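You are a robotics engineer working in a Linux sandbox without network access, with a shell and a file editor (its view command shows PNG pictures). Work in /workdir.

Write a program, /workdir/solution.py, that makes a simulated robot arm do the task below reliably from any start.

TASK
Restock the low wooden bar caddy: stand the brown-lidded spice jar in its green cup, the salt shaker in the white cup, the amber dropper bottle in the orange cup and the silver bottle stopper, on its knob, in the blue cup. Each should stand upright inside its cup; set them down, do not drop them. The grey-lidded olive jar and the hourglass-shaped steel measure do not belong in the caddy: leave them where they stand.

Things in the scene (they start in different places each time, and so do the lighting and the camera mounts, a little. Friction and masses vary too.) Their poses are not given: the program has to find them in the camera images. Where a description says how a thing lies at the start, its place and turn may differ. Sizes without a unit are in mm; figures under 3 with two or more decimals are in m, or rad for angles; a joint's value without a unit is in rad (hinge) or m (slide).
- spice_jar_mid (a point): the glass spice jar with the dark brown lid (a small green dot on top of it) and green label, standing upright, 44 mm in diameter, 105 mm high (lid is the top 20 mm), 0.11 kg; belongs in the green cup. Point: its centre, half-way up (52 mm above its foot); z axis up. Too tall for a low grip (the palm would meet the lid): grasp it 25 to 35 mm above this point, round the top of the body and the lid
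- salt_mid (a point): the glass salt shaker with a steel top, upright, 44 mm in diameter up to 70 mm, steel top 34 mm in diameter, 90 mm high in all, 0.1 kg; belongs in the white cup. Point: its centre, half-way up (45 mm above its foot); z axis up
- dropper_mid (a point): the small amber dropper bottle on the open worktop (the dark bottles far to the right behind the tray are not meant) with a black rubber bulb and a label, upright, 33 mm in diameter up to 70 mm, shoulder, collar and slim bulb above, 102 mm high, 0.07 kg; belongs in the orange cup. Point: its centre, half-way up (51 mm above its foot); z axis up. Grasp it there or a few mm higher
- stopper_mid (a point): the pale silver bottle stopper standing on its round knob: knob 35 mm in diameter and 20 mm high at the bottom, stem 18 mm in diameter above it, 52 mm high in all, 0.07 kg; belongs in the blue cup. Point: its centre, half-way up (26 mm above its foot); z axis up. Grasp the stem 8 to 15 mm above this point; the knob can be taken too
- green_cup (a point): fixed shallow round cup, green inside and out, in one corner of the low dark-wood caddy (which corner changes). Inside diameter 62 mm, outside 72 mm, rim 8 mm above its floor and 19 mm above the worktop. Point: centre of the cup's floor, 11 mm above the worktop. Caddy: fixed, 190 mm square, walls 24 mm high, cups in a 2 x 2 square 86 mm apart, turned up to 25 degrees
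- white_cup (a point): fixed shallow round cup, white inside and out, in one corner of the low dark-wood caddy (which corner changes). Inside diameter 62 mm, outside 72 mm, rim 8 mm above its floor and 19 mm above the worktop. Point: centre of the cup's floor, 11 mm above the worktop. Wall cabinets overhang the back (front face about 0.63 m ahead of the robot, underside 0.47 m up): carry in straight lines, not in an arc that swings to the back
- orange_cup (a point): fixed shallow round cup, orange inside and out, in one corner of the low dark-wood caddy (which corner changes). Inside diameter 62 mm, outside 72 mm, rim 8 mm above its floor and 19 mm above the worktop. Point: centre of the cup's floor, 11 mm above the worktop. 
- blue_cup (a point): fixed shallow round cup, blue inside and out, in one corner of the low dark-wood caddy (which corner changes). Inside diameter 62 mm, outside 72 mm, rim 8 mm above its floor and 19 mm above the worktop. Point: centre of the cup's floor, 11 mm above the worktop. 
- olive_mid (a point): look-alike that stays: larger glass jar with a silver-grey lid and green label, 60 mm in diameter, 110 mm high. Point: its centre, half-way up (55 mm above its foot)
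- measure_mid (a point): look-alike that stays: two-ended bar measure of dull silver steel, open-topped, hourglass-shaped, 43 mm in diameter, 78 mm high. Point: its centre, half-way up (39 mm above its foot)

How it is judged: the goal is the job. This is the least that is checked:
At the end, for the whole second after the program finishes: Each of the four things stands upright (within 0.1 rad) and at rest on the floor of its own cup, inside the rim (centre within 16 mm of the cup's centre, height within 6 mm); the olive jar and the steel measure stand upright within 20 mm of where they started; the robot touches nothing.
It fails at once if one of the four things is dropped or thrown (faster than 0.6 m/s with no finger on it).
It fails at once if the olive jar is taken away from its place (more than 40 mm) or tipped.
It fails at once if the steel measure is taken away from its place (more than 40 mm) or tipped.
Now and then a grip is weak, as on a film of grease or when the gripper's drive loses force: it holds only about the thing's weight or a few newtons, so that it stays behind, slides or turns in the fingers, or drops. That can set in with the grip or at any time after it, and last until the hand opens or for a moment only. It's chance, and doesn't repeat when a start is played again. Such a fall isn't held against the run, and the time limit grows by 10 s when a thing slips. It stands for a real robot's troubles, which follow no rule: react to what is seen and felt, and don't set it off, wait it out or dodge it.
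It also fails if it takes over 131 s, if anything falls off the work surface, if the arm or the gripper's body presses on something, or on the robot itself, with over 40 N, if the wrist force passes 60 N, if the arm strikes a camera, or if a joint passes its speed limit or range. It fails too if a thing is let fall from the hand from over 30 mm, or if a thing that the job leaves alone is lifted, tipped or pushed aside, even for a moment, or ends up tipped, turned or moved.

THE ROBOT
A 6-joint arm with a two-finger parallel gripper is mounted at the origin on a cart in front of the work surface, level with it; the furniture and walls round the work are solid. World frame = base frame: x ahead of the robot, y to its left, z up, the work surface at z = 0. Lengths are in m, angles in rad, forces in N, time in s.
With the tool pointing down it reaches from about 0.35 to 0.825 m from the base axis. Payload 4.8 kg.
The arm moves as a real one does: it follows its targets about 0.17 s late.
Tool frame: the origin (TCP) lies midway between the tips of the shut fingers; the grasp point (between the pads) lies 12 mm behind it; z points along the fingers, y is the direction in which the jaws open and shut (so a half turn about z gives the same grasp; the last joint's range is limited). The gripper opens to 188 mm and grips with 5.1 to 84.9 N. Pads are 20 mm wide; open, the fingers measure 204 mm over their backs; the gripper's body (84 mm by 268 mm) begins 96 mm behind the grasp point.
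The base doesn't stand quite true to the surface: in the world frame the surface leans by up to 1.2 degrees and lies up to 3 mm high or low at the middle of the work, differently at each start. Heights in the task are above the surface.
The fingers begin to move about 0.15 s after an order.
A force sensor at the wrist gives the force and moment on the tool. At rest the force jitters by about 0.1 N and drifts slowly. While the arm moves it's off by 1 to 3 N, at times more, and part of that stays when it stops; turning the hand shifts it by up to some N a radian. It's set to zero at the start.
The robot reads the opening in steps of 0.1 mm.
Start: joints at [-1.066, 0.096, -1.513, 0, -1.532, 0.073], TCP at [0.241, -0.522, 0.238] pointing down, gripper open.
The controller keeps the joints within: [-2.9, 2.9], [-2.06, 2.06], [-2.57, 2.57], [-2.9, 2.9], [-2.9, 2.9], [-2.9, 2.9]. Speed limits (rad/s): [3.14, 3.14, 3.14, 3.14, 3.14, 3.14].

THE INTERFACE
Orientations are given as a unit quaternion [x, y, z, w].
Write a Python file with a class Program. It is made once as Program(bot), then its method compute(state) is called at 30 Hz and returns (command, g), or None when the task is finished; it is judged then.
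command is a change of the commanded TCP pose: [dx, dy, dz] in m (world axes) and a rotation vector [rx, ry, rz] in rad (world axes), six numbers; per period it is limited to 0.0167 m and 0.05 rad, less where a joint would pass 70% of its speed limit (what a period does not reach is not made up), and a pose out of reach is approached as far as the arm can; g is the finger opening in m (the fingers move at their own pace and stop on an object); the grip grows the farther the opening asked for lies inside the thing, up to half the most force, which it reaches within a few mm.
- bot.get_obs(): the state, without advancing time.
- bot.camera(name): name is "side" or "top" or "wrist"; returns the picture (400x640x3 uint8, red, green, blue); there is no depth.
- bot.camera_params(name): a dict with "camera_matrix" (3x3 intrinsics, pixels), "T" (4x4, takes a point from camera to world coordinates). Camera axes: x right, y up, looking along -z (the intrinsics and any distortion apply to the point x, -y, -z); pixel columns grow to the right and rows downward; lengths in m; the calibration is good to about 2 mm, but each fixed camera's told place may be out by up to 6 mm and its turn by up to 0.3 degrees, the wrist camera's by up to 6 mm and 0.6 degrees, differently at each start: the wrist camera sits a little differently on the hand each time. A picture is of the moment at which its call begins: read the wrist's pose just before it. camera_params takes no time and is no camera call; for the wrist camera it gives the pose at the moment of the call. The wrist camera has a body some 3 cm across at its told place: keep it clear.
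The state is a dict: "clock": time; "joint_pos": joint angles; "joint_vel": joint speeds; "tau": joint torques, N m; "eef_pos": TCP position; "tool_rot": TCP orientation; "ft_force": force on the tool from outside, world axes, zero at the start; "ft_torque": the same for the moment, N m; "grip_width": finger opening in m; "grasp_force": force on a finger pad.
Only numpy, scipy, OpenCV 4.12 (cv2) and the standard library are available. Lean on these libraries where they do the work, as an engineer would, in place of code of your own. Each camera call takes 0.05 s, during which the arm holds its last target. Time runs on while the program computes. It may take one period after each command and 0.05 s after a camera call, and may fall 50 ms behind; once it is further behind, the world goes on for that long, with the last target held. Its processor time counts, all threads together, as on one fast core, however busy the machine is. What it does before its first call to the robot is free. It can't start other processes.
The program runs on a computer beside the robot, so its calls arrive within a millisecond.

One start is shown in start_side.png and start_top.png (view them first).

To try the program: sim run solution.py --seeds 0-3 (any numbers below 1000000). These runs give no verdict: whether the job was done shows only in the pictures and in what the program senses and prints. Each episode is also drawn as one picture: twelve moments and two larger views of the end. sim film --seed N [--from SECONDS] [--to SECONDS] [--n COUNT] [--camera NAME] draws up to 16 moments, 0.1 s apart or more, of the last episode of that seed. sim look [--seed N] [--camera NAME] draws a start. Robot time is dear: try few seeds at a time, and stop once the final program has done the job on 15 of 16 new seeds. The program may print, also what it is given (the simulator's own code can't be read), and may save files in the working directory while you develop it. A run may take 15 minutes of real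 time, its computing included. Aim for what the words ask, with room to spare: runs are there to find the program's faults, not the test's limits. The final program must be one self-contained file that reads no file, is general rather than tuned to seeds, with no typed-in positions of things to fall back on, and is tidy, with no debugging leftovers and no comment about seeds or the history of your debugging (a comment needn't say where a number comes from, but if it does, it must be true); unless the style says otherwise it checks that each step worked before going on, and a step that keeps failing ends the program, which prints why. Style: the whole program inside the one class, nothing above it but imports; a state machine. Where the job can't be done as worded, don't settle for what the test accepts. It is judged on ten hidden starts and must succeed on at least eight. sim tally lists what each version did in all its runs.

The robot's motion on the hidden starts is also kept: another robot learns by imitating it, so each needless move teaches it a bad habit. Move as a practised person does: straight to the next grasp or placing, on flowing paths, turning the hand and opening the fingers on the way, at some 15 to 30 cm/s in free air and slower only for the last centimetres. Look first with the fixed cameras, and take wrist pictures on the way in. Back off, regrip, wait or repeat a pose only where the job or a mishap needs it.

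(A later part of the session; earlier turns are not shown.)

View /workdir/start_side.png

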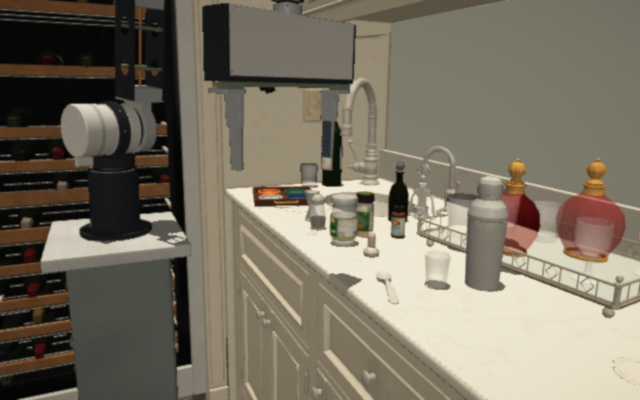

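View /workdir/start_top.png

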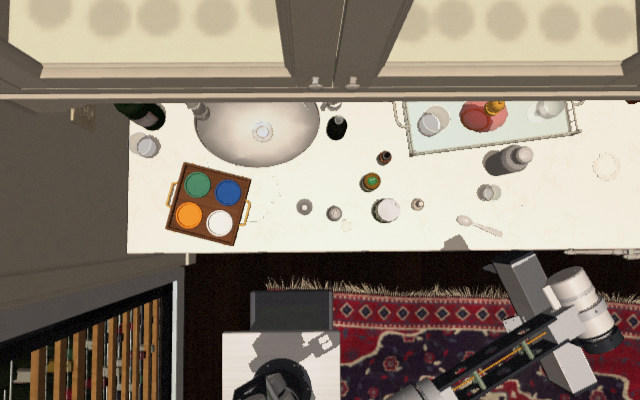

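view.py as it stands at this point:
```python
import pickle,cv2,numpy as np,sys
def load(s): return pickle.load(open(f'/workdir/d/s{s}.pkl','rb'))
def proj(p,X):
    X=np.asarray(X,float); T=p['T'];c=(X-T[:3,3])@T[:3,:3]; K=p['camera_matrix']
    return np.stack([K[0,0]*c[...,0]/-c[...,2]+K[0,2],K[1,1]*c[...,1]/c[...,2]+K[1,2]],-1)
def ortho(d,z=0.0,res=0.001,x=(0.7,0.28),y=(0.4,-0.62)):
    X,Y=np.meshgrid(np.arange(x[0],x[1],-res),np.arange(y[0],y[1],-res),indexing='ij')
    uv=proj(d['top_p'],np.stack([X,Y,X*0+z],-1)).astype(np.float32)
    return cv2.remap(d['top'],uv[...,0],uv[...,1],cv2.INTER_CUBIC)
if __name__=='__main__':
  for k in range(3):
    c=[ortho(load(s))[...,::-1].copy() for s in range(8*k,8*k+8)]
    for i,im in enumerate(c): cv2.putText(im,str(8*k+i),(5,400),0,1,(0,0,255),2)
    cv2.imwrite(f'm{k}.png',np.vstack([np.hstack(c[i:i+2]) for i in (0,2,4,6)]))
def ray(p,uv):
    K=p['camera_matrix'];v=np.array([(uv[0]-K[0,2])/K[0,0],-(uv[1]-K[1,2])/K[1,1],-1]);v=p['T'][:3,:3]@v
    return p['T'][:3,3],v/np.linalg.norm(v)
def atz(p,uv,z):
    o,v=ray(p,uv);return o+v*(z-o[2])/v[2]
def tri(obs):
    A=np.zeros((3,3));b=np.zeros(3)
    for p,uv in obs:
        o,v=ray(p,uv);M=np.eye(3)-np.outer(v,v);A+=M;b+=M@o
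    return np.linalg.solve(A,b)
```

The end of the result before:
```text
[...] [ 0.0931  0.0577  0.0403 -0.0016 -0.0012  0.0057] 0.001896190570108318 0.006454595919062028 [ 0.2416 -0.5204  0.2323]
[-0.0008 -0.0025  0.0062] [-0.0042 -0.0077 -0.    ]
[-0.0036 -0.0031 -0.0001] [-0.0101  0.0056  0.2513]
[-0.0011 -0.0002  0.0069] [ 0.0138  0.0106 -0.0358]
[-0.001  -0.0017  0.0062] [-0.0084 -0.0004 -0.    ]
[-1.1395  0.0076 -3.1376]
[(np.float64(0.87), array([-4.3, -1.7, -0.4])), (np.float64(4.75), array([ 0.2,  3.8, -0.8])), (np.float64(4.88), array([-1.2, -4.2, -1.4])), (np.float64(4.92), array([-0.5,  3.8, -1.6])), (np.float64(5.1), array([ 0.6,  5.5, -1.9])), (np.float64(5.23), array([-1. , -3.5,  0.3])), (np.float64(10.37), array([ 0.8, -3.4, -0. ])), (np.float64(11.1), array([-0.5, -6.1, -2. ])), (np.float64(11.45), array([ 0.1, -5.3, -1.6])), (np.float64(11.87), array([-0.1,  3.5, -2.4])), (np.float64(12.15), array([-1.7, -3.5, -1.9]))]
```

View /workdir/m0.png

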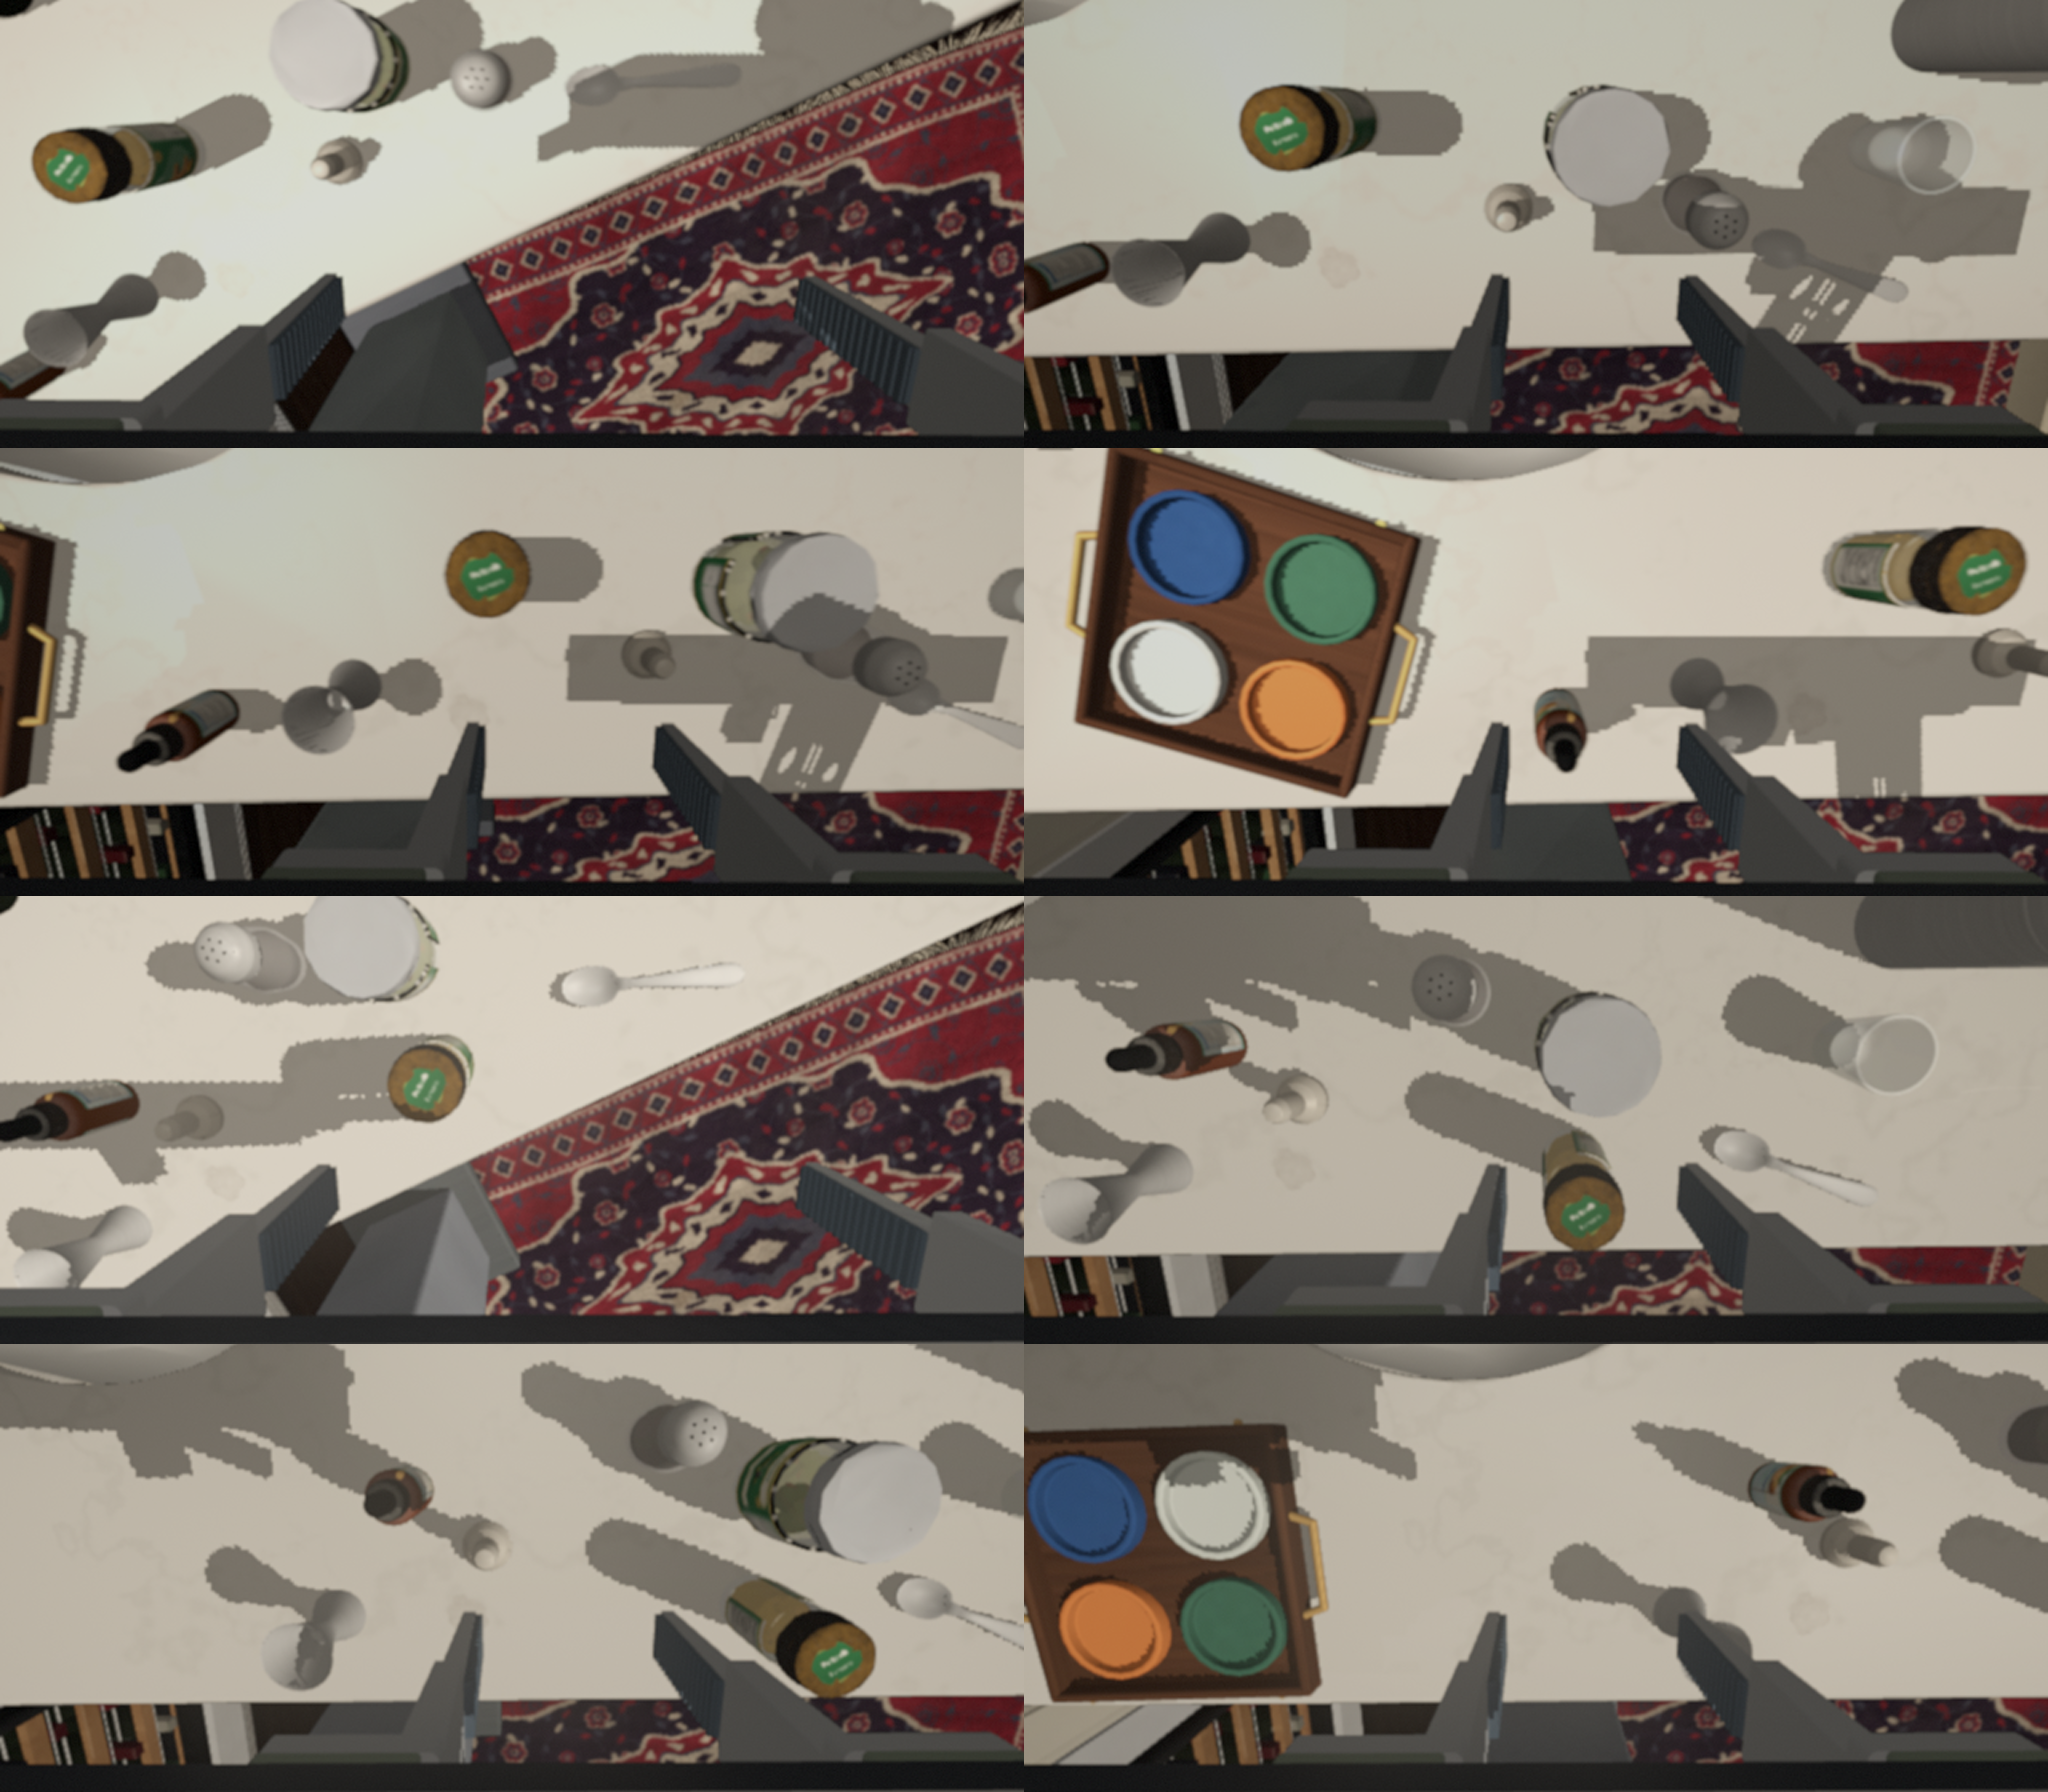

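```bash
cd /workdir; python3 -c "
from view import *
log,pics=pickle.load(open(f'd/f20.pkl','rb'))
W=[(st,p,im) for n,st,p,im in pics if n=='wrist']
print([round(w[0]['grip_width'],3) for w in W])
o=[]
for i,c0 in ((0,130),(3,470),(6,240),(6,390),(-1,240),(-1,390)):
    im=W[i][2][215:335,c0:c0+110,::-1]
    im=cv2.resize((255*(im/255.)**.7).astype(np.uint8),None,fx=6,fy=6,interpolation=cv2.INTER_CUBIC)
    for x in range(0,110,10): cv2.putText(im,str(c0+x),(x*6+3,12),0,.4,(0,0,255)); im[:, x*6+3][::6]=(0,0,255)
    for y in range(5,120,10): cv2.putText(im,str(215+y),(0,y*6+3),0,.4,(0,0,255)); im[y*6+3][::6]=(0,0,255)
    o.append(im)
cv2.imwrite('m0.png',np.vstack([np.hstack(o[i:i+3]) for i in (0,3)]))
o=[]
for s,(x,y) in ((4,(375,250)),(0,(320,200)),(14,(285,200)),(20,(340,205))):
    o.append(cv2.resize(load(s)['side'][y-45:y+55,x-60:x+60,::-1],None,fx=7,fy=7,interpolation=cv2.INTER_CUBIC))
cv2.imwrite('m1.png',np.vstack([np.hstack(o[i:i+2]) for i in (0,2)]))
"
```

View /workdir/m0.png

View /workdir/m1.png

```text
[0.188, 0.188, 0.188, 0.188, 0.188, 0.09, 0.07, 0.07, 0.07, 0.07, 0.07, 0.07, 0.07, 0.07, 0.07, 0.07, 0.07, 0.04, 0.04, 0.04, 0.064, 0.07, 0.07, 0.07, 0.07, 0.07, 0.07, 0.07, 0.07]
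```

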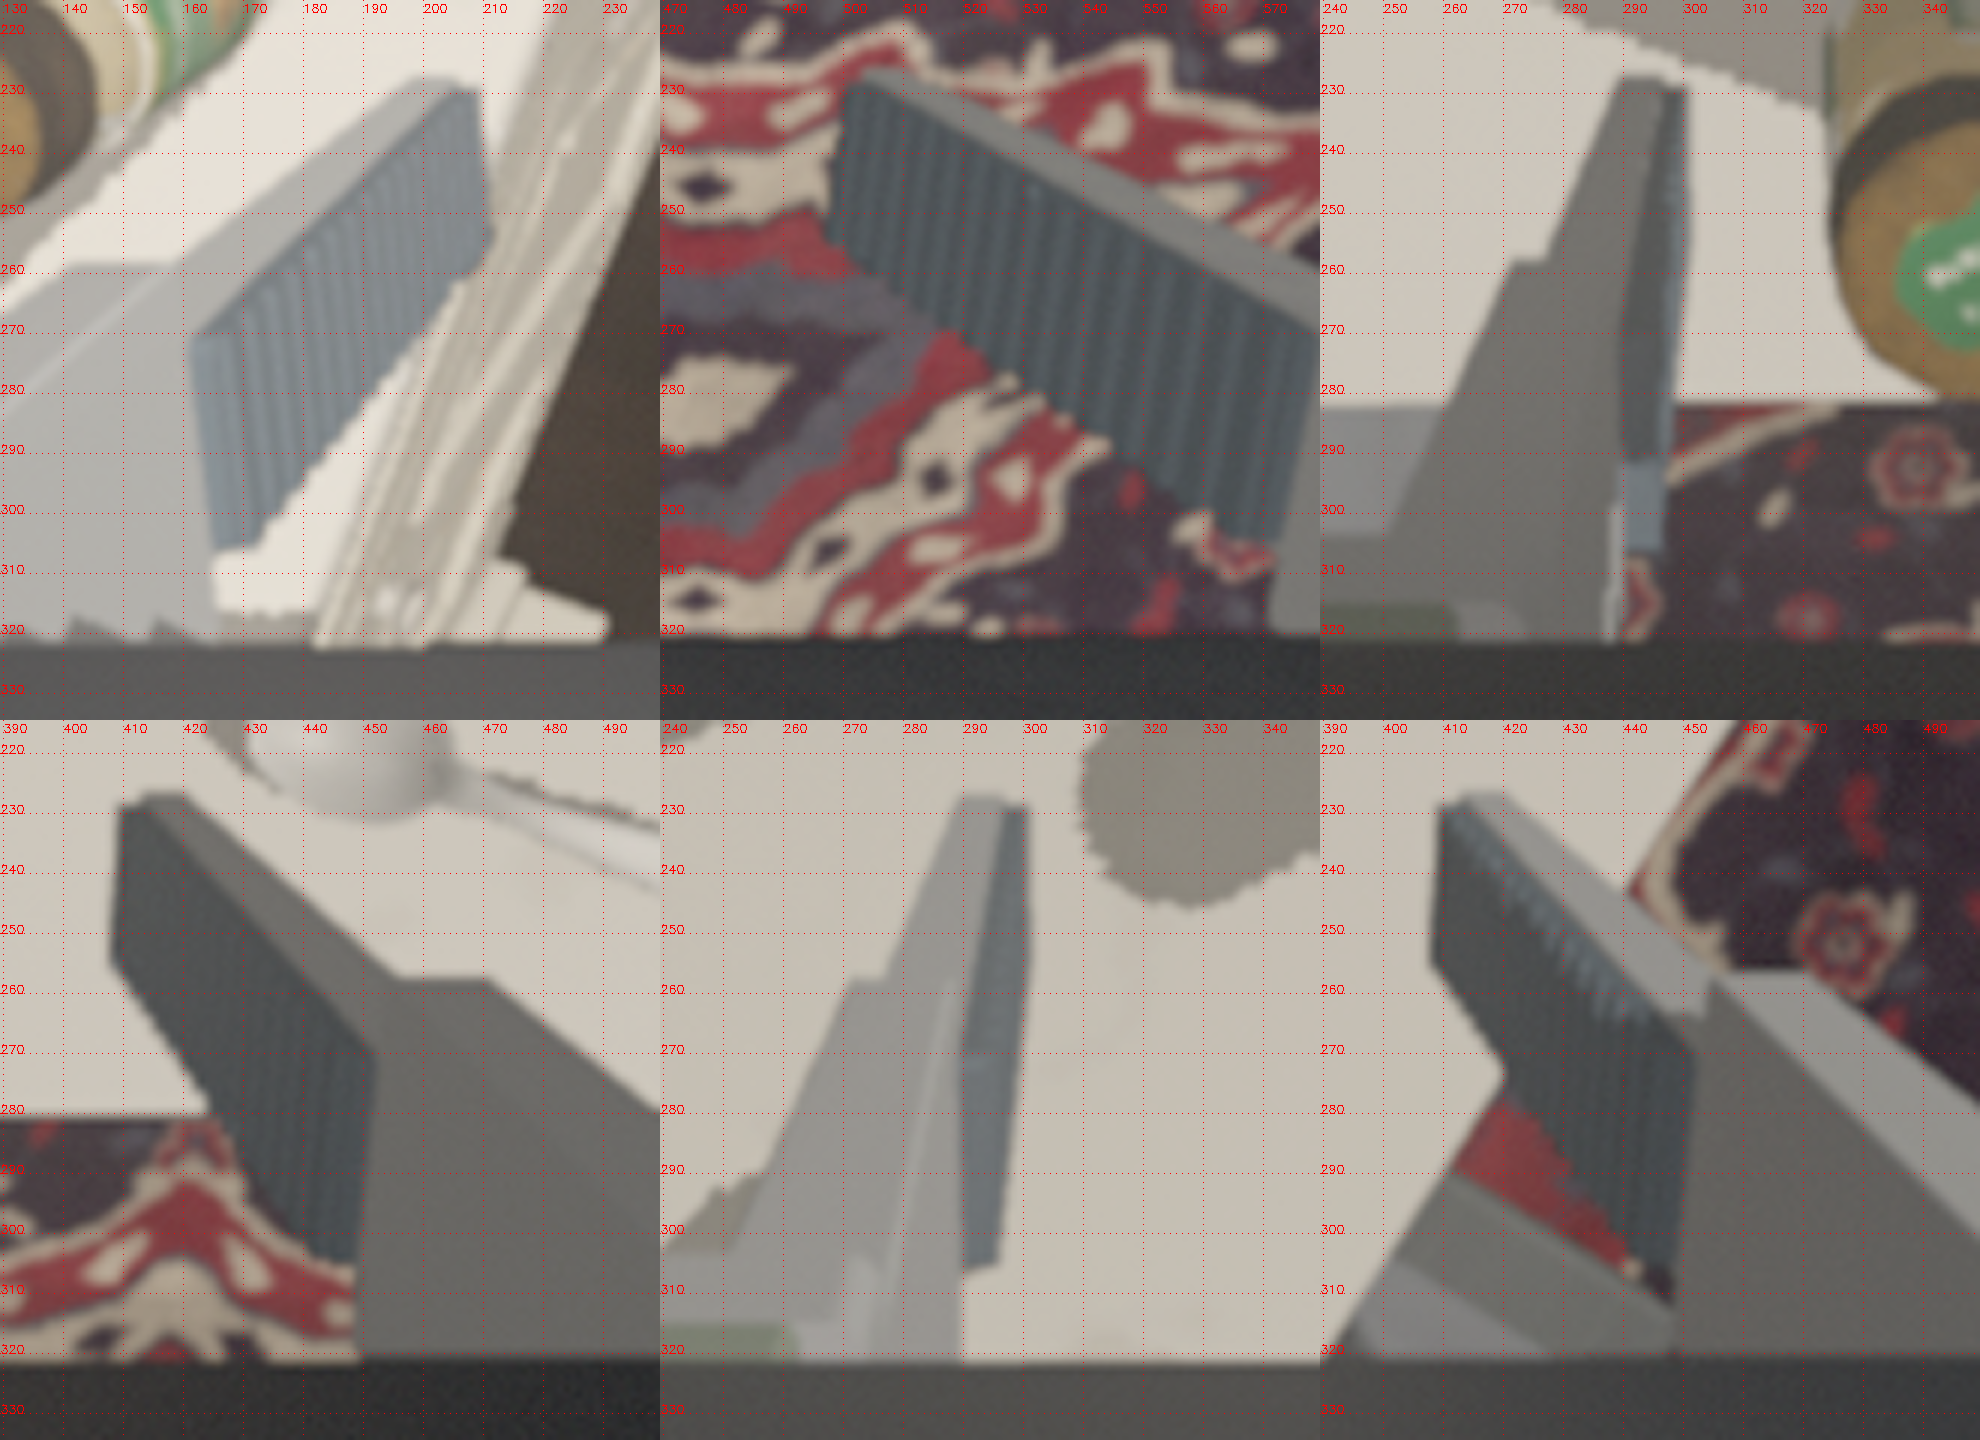

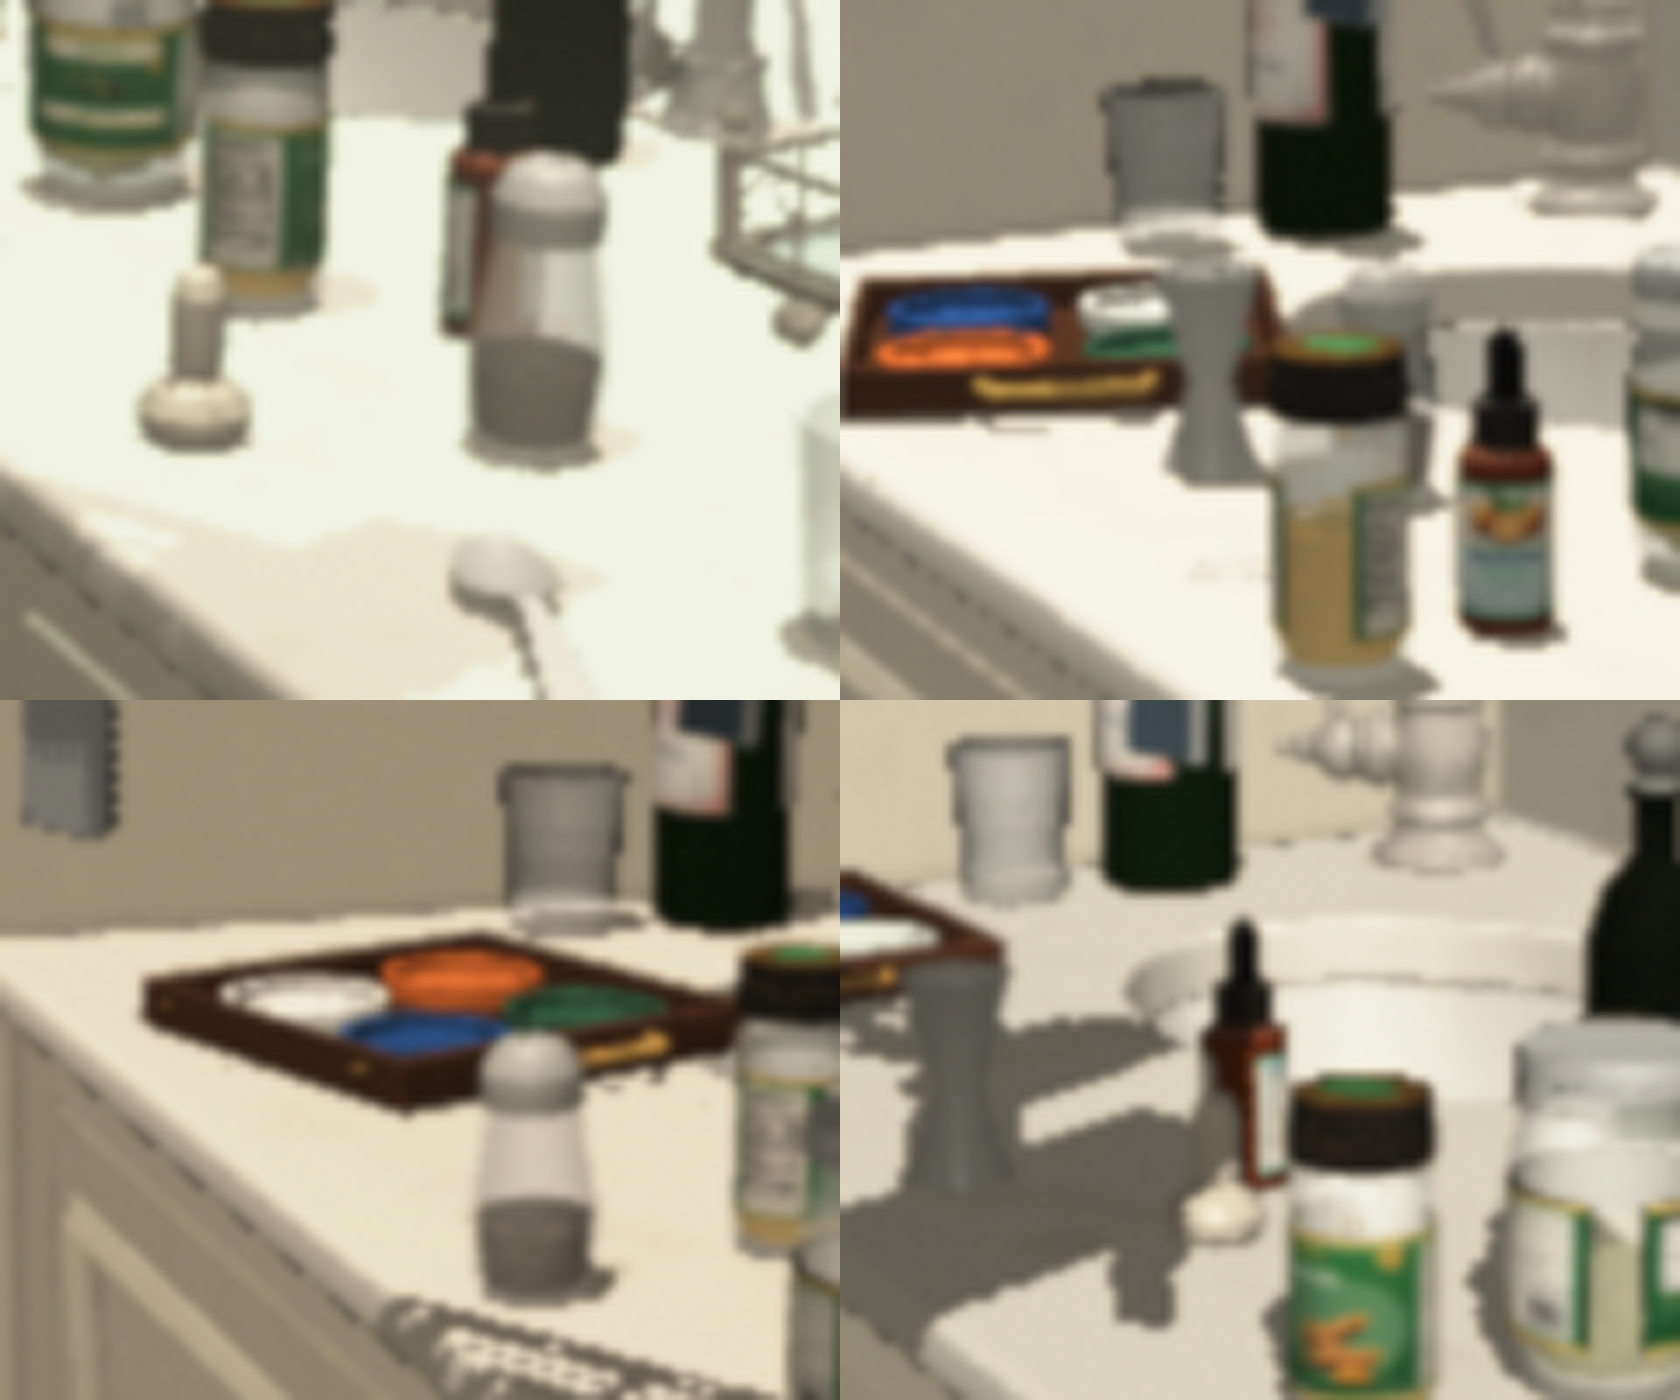

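```bash
cd /workdir; python3 -c "
from view import *
from scipy.spatial.transform import Rotation as R
from scipy.optimize import least_squares
np.set_printoptions(precision=4,suppress=True,linewidth=160)
d=load(20);st=d['st'];Tt=np.eye(4);Tt[:3,:3]=R.from_quat(st['tool_rot']).as_matrix();Tt[:3,3]=st['eef_pos']
M=np.linalg.inv(Tt)@d['wrist_p']['T'];K=d['wrist_p']['camera_matrix'];print(M)
O={0:[(-1,.188,209.3,229.3),(1,.188,500,228.5),(-1,.07,300.5,229),(1,.07,409,228.7)],
1:[(-1,.188,212,254.5),(1,.188,497,254.5),(-1,.07,301.3,254),(1,.07,407.7,254.8)],
2:[(-1,.188,197.5,227.3),(1,.188,512,226.3),(-1,.07,289,227.2),(1,.07,420.3,227)],
3:[(-1,.188,141,258.7),(-1,.07,271.3,257.8),(1,.07,470.5,257.3)],
4:[(-1,.188,158,258),(-1,.07,277,257.7),(1,.07,456,257.5)],
5:[(-1,.188,161,271),(-1,.07,289.5,271),(1,.07,452,270.5)],
6:[(-1,.188,172,306),(-1,.07,295.7,305.7),(1,.07,441,305)],
7:[(-1,.188,77,303.5),(-1,.07,251,303),(1,.07,531,303)]}
def f(x):
    T=M.copy();T[:3,3]+=x[:3];T[:3,:3]=R.from_rotvec(x[3:6]).as_matrix()@T[:3,:3];P=x[6:].reshape(-1,3);r=[]
    for k,o in O.items():
        for s,w,u,v in o: r+=list(proj({'T':T,'camera_matrix':K},[P[k,0],s*(w/2+P[k,1]),P[k,2]])-[u,v])
    return np.r_[r,x[:3]/.004*.3,x[3:6]/.005*.3,(P[0,0]+P[1,0])*1e4,P[0,2]*1e4,P[1,2]*1e4,(P[5,0]+P[6,0])*1e3]
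r=least_squares(f,np.zeros(30));print(r.x[:6],r.x[6:].reshape(-1,3),r.fun.round(1))"
```

```text
[[ 0.0018  0.9704  0.2416  0.0764]
 [ 1.     -0.0014 -0.0018 -0.0238]
 [-0.0014  0.2416 -0.9704 -0.203 ]
 [ 0.      0.      0.      1.    ]]
[ 0.0003 -0.0018  0.0053 -0.0039  0.0031  0.0014] [[ 0.0089 -0.      0.    ]
 [-0.0089  0.     -0.    ]
 [ 0.0101  0.0075  0.0002]
 [ 0.0159  0.0107 -0.0611]
 [ 0.0104  0.0097 -0.0485]
 [ 0.0095  0.0025 -0.0611]
 [-0.0095  0.0001 -0.0594]
 [ 0.0166  0.0125 -0.0997]] [-0.1 -0.2  0.2  0.2  0.4 -0.   0.1  0.1 -0.6  0.2 -0.4 -0.3 -0.2  0.5 -0.4 -0.5  0.  -0.1 -0.2  0.4  0.2 -0.2  0.5 -0.1  0.6 -0.5  0.1  0.2  0.7  0.3  0.2
 -0.   0.   0.1  0.2 -0.1  0.1  0.1 -0.  -0.1  0.1  0.   0.5 -0.1  0.  -0.1  0.5  0.2 -0.9  0.2 -0.1  0.3 -1.  -0.5  0.  -0.1  0.4 -0.2  0.2  0.1 -0.   0.
 -0.   0. ]
```

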